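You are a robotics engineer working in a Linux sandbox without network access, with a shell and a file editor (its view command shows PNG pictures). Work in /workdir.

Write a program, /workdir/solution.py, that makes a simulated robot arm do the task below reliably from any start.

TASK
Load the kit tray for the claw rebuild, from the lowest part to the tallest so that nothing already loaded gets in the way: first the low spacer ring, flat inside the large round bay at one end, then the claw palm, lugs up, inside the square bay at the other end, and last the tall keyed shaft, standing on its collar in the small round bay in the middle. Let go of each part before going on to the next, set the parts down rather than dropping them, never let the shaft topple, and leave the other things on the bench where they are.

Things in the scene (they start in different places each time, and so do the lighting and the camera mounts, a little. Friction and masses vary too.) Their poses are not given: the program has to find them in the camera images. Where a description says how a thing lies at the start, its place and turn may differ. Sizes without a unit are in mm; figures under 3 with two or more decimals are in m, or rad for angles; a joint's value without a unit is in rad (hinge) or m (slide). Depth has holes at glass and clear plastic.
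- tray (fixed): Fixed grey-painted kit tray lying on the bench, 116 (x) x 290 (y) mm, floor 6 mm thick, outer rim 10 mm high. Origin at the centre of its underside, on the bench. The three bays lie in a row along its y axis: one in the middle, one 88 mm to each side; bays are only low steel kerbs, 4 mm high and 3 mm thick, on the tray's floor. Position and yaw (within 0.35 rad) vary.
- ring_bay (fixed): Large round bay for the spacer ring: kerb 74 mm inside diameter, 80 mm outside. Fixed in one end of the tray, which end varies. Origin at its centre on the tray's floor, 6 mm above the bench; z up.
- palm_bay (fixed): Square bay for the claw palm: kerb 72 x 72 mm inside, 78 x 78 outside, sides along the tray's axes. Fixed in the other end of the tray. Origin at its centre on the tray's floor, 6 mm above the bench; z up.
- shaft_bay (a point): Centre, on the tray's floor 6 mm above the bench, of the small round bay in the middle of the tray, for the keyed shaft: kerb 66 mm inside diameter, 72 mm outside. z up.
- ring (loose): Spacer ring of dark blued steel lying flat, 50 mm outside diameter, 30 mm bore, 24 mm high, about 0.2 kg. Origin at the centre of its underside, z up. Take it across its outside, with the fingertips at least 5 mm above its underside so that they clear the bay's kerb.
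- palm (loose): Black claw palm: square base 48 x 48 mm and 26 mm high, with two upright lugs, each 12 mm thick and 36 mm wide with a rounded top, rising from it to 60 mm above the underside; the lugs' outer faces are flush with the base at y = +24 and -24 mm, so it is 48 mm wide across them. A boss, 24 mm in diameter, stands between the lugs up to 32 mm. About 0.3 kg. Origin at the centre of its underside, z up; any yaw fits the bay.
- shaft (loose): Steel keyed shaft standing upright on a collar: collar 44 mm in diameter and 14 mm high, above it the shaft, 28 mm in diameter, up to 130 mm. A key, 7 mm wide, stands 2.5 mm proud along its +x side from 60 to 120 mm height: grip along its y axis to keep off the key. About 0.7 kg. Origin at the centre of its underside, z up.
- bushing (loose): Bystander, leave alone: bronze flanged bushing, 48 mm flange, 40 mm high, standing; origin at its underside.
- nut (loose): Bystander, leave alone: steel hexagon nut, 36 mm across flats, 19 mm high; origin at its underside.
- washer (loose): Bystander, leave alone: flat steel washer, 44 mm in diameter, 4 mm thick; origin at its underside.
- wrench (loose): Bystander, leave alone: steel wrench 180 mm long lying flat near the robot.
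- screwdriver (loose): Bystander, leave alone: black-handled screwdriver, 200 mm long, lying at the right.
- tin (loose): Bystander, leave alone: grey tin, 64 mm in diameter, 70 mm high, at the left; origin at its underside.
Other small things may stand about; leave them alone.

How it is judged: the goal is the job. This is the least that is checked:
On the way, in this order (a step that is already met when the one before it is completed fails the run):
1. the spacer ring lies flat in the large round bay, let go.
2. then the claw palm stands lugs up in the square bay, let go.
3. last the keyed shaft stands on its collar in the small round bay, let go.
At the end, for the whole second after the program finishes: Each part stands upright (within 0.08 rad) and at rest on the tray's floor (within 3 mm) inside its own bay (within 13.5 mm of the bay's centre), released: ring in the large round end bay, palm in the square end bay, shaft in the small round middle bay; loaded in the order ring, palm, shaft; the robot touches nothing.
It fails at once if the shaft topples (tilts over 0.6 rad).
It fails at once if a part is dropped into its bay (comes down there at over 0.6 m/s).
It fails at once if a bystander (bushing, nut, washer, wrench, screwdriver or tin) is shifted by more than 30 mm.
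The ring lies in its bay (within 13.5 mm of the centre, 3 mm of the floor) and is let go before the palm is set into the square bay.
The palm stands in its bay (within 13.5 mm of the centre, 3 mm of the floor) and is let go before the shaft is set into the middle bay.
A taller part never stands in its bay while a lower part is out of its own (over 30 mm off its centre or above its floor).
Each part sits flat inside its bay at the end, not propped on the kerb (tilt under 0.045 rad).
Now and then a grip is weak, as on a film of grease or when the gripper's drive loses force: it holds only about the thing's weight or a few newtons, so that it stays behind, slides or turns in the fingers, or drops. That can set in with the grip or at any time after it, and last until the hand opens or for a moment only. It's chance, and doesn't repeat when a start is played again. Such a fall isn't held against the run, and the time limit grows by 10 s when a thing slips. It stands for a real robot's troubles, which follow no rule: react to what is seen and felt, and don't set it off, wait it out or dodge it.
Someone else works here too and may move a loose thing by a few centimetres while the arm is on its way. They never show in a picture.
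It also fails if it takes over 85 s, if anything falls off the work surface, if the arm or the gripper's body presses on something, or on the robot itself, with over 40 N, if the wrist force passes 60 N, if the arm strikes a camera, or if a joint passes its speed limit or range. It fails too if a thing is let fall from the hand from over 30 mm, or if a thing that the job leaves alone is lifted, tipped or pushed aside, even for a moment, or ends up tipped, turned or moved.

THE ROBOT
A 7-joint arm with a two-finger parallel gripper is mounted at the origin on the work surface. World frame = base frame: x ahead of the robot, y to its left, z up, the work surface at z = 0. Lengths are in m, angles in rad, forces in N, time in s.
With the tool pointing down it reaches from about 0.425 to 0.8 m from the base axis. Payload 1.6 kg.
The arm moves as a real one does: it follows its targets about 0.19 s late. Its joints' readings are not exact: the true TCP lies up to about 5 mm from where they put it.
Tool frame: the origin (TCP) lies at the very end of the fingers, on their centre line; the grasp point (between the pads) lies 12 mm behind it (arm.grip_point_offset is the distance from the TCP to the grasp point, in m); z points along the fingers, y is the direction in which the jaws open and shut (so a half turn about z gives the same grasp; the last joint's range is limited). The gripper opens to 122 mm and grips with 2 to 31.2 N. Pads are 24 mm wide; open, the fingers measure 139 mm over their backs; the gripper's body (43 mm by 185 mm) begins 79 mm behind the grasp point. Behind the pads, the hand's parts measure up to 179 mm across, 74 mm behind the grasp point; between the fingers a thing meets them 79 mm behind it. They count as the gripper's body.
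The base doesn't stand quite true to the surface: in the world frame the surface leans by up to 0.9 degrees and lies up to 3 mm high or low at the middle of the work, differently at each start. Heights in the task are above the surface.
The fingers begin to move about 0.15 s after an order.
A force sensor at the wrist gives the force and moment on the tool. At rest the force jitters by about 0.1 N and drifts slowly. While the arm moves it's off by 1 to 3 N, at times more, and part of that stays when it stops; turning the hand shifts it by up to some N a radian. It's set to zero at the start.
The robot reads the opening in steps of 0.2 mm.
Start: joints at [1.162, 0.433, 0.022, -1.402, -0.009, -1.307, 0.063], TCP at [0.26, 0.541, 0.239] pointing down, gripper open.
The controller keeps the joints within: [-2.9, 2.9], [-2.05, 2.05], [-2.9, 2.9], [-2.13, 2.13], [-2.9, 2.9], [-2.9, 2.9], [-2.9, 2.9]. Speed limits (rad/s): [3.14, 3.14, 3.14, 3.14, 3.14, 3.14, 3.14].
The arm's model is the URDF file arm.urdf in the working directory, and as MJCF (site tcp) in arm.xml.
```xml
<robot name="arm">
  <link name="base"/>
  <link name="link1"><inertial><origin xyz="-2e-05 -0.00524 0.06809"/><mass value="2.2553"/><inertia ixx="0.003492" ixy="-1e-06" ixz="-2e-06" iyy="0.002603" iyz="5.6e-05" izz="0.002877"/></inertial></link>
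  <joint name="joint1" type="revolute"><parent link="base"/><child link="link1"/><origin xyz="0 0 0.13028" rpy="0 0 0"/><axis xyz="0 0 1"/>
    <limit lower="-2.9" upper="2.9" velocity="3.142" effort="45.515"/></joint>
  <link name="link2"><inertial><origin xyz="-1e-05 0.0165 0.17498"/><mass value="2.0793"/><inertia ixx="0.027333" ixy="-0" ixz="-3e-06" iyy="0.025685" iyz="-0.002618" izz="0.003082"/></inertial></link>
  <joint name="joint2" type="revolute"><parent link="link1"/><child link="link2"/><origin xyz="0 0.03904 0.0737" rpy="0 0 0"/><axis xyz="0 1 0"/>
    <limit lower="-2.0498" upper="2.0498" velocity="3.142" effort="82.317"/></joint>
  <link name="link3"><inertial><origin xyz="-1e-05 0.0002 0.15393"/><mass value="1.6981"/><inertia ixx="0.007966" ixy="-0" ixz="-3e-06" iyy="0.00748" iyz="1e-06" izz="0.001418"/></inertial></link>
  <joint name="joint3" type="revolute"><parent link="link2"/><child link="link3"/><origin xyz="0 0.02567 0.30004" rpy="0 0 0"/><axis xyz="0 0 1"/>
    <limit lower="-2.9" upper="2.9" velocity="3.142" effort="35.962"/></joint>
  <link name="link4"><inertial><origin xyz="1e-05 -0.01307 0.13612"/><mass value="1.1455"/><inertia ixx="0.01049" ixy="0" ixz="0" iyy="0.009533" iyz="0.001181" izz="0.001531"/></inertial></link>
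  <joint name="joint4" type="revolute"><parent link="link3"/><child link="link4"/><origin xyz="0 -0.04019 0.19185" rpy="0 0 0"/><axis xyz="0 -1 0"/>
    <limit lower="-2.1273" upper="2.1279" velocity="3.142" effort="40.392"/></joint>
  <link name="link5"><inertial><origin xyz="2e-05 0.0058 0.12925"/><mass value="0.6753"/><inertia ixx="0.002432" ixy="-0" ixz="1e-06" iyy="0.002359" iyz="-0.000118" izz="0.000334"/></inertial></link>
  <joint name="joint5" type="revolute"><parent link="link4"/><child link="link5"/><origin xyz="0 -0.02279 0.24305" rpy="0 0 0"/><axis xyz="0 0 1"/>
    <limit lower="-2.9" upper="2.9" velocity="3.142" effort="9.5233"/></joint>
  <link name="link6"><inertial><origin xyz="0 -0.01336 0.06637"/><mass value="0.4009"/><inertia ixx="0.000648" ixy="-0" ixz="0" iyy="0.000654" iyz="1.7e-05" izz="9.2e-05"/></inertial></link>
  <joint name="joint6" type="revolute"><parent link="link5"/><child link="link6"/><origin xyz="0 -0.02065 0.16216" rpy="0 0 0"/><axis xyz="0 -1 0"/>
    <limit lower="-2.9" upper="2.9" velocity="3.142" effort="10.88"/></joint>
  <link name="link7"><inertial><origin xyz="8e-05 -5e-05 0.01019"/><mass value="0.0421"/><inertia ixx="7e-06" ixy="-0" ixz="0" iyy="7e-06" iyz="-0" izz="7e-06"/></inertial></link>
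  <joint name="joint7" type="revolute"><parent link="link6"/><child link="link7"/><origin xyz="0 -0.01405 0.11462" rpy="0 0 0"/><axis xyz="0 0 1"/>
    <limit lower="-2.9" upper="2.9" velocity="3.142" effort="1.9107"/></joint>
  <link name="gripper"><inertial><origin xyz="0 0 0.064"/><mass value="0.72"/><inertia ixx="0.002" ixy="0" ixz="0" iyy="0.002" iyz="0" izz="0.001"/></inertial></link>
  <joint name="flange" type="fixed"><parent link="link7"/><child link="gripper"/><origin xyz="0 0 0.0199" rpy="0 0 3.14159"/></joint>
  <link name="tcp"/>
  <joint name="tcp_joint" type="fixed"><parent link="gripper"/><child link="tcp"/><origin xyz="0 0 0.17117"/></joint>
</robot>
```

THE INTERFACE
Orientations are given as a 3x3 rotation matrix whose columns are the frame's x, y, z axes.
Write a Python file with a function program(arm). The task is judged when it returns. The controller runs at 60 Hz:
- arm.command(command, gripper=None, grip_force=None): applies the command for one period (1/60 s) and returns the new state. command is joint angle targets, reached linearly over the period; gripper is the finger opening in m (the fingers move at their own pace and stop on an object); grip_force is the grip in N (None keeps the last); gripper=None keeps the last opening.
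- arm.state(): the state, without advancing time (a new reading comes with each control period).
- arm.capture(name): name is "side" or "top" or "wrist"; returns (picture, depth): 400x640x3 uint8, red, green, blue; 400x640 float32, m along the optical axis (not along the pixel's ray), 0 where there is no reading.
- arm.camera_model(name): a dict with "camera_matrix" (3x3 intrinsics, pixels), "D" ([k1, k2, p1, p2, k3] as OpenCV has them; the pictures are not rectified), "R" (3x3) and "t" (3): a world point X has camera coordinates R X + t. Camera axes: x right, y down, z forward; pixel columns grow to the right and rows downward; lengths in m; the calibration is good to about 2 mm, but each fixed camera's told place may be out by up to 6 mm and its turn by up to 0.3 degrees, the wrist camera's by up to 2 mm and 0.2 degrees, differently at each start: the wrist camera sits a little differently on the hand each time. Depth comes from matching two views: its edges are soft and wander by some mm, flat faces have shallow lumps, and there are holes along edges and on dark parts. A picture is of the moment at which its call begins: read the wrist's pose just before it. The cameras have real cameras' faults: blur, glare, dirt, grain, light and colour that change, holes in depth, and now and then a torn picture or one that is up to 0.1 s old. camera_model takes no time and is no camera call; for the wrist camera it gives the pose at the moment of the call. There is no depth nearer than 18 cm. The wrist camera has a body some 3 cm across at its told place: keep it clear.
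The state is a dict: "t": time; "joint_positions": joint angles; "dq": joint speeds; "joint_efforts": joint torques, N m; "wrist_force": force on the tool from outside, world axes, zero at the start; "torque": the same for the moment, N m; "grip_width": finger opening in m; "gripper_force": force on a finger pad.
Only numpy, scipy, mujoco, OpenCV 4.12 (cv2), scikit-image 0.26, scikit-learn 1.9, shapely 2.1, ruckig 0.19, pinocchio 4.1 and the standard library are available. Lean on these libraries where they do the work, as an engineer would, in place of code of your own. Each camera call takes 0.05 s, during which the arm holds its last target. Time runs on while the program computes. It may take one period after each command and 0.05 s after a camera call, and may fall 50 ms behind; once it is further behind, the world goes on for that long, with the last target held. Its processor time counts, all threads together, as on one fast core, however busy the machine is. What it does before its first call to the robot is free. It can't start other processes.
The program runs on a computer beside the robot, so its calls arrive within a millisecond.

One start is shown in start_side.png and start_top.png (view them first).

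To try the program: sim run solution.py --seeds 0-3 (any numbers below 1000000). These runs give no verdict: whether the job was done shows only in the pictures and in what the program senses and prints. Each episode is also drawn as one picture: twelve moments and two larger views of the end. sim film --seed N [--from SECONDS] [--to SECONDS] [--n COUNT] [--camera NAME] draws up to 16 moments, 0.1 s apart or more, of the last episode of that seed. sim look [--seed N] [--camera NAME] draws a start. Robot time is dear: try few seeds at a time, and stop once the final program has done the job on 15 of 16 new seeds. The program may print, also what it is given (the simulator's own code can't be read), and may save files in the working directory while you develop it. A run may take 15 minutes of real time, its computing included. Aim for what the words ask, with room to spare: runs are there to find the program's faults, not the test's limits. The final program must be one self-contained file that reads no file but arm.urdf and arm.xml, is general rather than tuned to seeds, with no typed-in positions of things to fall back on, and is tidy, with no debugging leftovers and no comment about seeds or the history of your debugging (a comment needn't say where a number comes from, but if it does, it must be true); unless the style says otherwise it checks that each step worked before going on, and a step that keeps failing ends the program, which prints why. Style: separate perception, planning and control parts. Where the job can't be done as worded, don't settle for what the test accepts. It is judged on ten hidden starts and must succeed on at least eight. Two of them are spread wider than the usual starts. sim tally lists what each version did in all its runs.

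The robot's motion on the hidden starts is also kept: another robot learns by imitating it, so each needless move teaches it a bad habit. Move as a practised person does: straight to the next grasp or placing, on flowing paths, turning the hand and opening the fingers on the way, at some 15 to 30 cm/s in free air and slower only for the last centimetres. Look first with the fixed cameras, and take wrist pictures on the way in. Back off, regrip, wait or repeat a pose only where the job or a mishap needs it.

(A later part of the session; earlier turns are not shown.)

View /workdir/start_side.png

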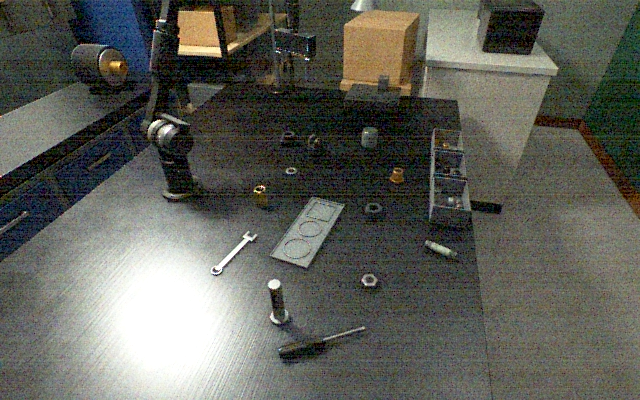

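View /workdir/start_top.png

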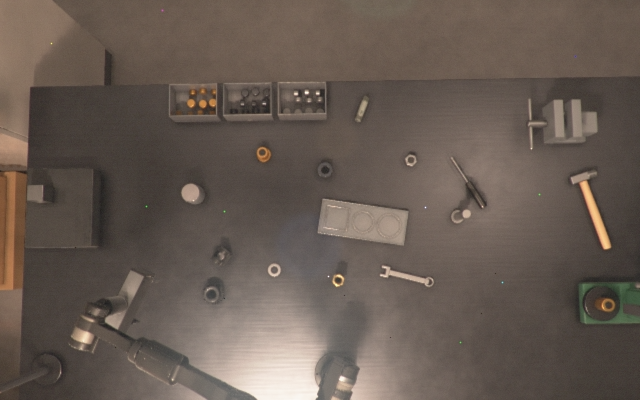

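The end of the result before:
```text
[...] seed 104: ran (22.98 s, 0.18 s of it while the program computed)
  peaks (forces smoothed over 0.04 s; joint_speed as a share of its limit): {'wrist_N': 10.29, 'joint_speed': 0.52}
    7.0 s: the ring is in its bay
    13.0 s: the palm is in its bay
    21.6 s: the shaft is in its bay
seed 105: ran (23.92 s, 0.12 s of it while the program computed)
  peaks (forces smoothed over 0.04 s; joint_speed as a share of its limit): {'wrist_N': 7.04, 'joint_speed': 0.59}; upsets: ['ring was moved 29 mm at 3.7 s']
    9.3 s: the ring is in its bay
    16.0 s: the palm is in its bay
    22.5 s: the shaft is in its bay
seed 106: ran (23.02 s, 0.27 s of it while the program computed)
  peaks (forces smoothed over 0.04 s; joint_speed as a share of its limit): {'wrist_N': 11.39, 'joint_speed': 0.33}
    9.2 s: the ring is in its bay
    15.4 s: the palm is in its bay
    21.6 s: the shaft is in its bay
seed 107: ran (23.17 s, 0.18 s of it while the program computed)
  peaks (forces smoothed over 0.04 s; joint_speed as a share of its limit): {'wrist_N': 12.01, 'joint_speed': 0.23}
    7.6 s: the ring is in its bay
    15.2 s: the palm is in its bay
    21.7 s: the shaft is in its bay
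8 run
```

```bash
cd /workdir; sim run solution.py --seeds 108-115 | tee final2.txt | grep -v -e printed -e drawn; python3 - <<'E'
import cv2,re,numpy as np
fs=re.findall(r'picture: (\S+)',open('final1.txt').read()+open('final2.txt').read());t=[]
for f in fs:
    im=cv2.imread(f)[675:,:600].copy();cv2.putText(im,f.split('_')[-1][:-4],(10,440),0,1,(0,0,255),2);t.append(cv2.resize(im,(480,360),interpolation=cv2.INTER_AREA))
cv2.imwrite('d/a.png',np.vstack([np.hstack(t[i:i+4]) for i in range(0,16,4)]))
E
```

View /workdir/d/a.png

```text
seed 108: ran (24.87 s, 0.16 s of it while the program computed)
  peaks (forces smoothed over 0.04 s; joint_speed as a share of its limit): {'wrist_N': 7.14, 'joint_speed': 0.47}; upsets: ['ring was moved 27 mm at 2.9 s']
    8.4 s: the ring is in its bay
    15.0 s: the palm is in its bay
    23.4 s: the shaft is in its bay
seed 109: ran (25.72 s, 0.17 s of it while the program computed)
  peaks (forces smoothed over 0.04 s; joint_speed as a share of its limit): {'wrist_N': 11.14, 'joint_speed': 0.59}
    7.4 s: the ring is in its bay
    13.7 s: the palm is in its bay
    24.3 s: the shaft is in its bay
seed 110: ran (24.41 s, 0.09 s of it while the program computed)
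  peaks (forces smoothed over 0.04 s; joint_speed as a share of its limit): {'wrist_N': 7.65, 'joint_speed': 0.23}
    8.1 s: the ring is in its bay
    15.8 s: the palm is in its bay
    23.0 s: the shaft is in its bay
seed 111: ran (23.17 s, 0.17 s of it while the program computed)
  peaks (forces smoothed over 0.04 s; joint_speed as a share of its limit): {'wrist_N': 10.14, 'joint_speed': 0.25}
    7.7 s: the ring is in its bay
    14.6 s: the palm is in its bay
    21.7 s: the shaft is in its bay
seed 112: ran (26.56 s, 0.24 s of it while the program computed)
  peaks (forces smoothed over 0.04 s; joint_speed as a share of its limit): {'wrist_N': 9.58, 'joint_speed': 0.57}
    5.1 s: ring: it slipped out of the fingers
    10.4 s: the ring is in its bay
    16.5 s: the palm is in its bay
    25.1 s: the shaft is in its bay
seed 113: ran (25.86 s, 0.17 s of it while the program computed)
  peaks (forces smoothed over 0.04 s; joint_speed as a share of its limit): {'wrist_N': 7.83, 'joint_speed': 0.59}
    6.4 s: the ring is in its bay
    13.9 s: the palm is in its bay
    17.4 s: shaft: the grip has gone weak
    24.4 s: the shaft is in its bay
seed 114: ran (25.08 s, 0.25 s of it while the program computed)
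  peaks (forces smoothed over 0.04 s; joint_speed as a share of its limit): {'wrist_N': 7.47, 'joint_speed': 0.19}
    7.9 s: the ring is in its bay
    14.6 s: the palm is in its bay
    23.6 s: the shaft is in its bay
seed 115: ran (24.52 s, 0.09 s of it while the program computed)
  peaks (forces smoothed over 0.04 s; joint_speed as a share of its limit): {'wrist_N': 8.41, 'joint_speed': 0.38}
    7.9 s: the ring is in its bay
    13.9 s: the palm is in its bay
    23.1 s: the shaft is in its bay
8 run
```

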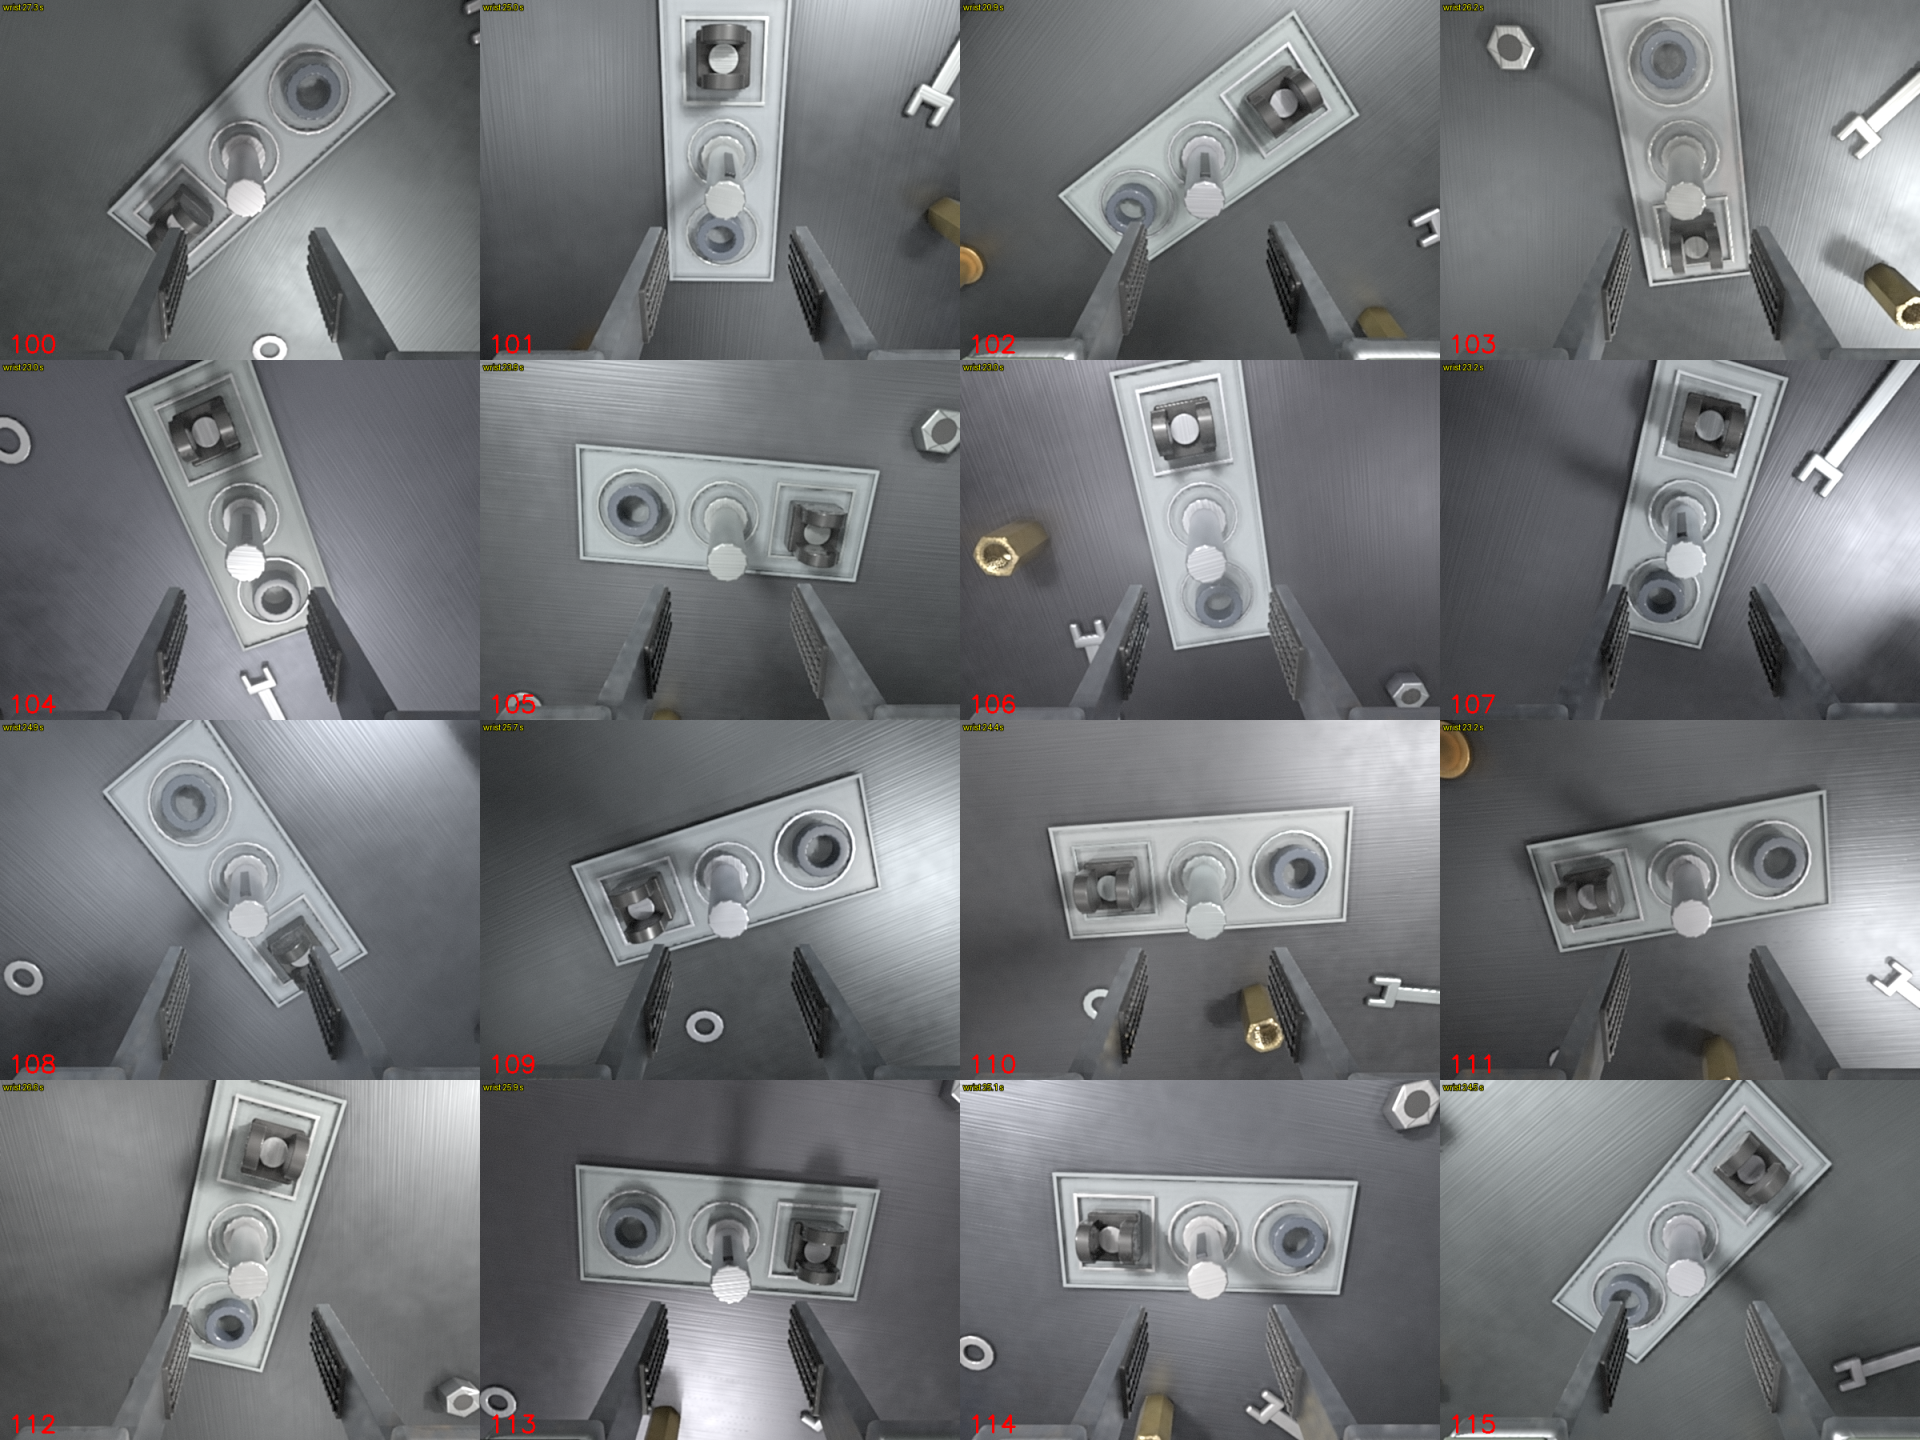

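```bash
cd /workdir; for s in $(seq 100 115); do sim film --seed $s --n 2 --camera top; done > films.txt; python3 - <<'E'
import cv2,re,numpy as np
t=[]
for f in re.findall(r'picture: (\S+)',open('films.txt').read()):
    im=cv2.imread(f);h,w=im.shape[:2];w1=h*4//3
    a,b=(cv2.cvtColor(x,cv2.COLOR_BGR2GRAY) for x in (im[:,:w1],im[:,w1:2*w1]))
    o=np.dstack([b,b,a])[int(h*.15):int(h*.85),int(w1*.15):int(w1*.85)];t.append(cv2.resize(o,(480,360),interpolation=cv2.INTER_CUBIC))
print(im.shape);cv2.imwrite('d/a.png',np.vstack([np.hstack(t[i:i+4]) for i in range(0,16,4)]))
E
sim tally solution.py; grep -n -i -e seed -e debug -e 'open(' solution.py; wc -l solution.py
```

View /workdir/d/a.png

```text
(450, 1200, 3)
version 1, grab.py: 4 runs, on seeds 0-3; peak wrist force 2 N, highest fall 0 mm, largest shift of a thing to be left alone 0 mm
version 2, fly.py: 1 runs, on seeds 0; peak wrist force 21 N, highest fall 0 mm, largest shift of a thing to be left alone 0 mm
version 3, grab.py: 16 runs, on seeds 4-19; peak wrist force 2 N, highest fall 0 mm, largest shift of a thing to be left alone 0 mm
version 4, dev.py: 2 runs, on seeds 0-1; peak wrist force 8 N, highest fall 0 mm, largest shift of a thing to be left alone 0 mm
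version 5, dev.py: 6 runs, on seeds 2-7; peak wrist force 8 N, highest fall 0 mm, largest shift of a thing to be left alone 0 mm
version 6, dev.py: 8 runs, on seeds 2-9; peak wrist force 16 N, highest fall 0 mm, largest shift of a thing to be left alone 0 mm
version 7, devf.py: 3 runs, on seeds 10-12; peak wrist force 15 N, highest fall 38 mm, largest shift of a thing to be left alone 0 mm
version 8, devf.py: 2 runs, on seeds 13-14; peak wrist force 31 N, highest fall 31 mm, largest shift of a thing to be left alone 0 mm
version 9, solution.py as it stands: 16 runs, on seeds 100-115; peak wrist force 12 N, highest fall 0 mm, largest shift of a thing to be left alone 0 mm
1229 solution.py
```

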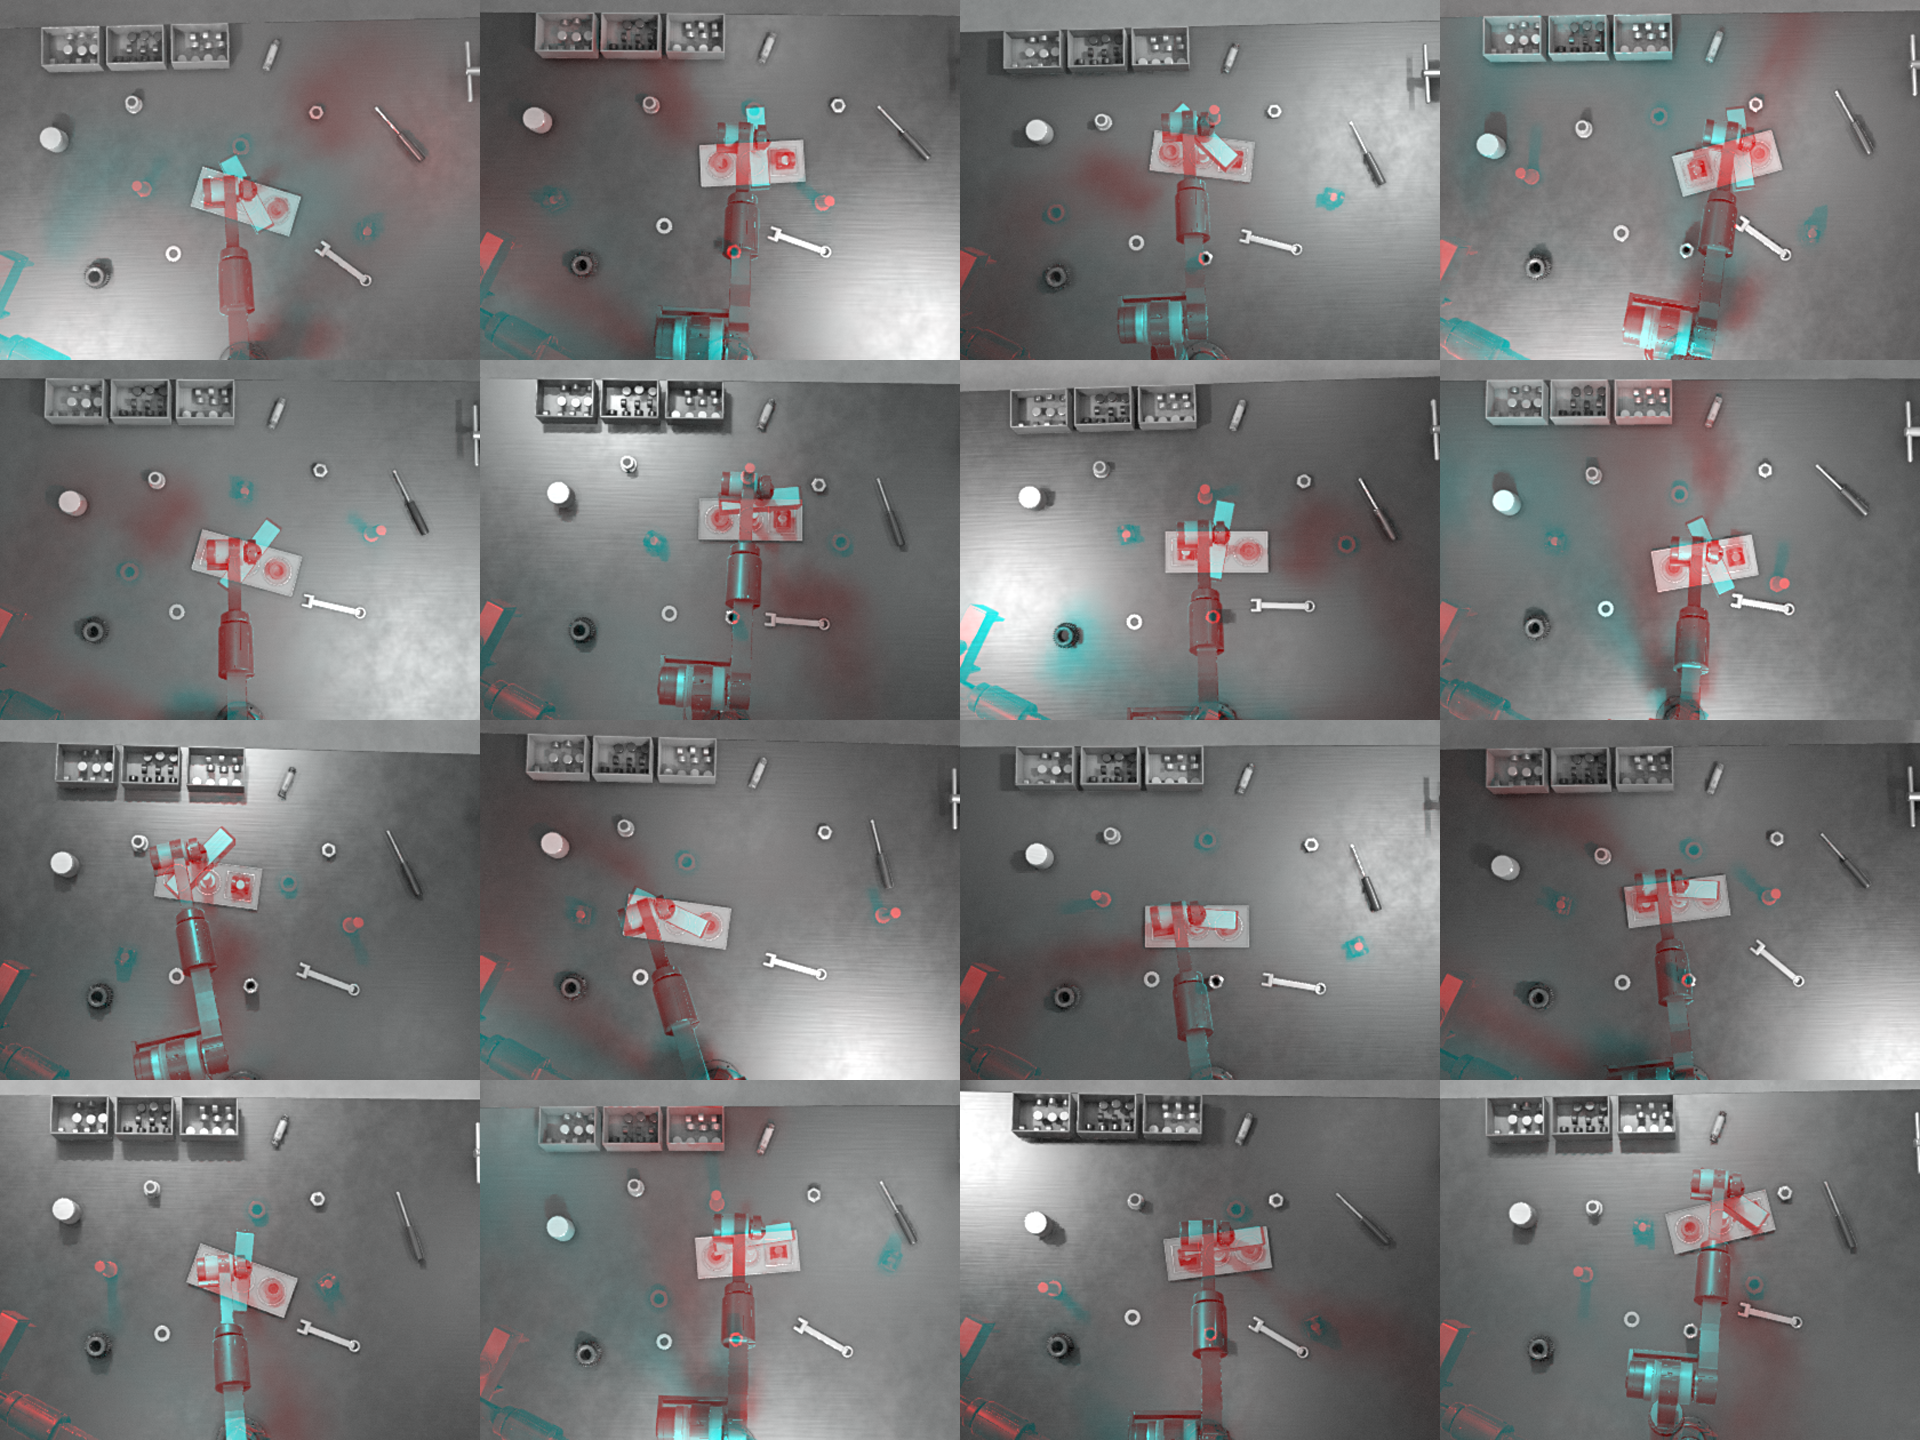

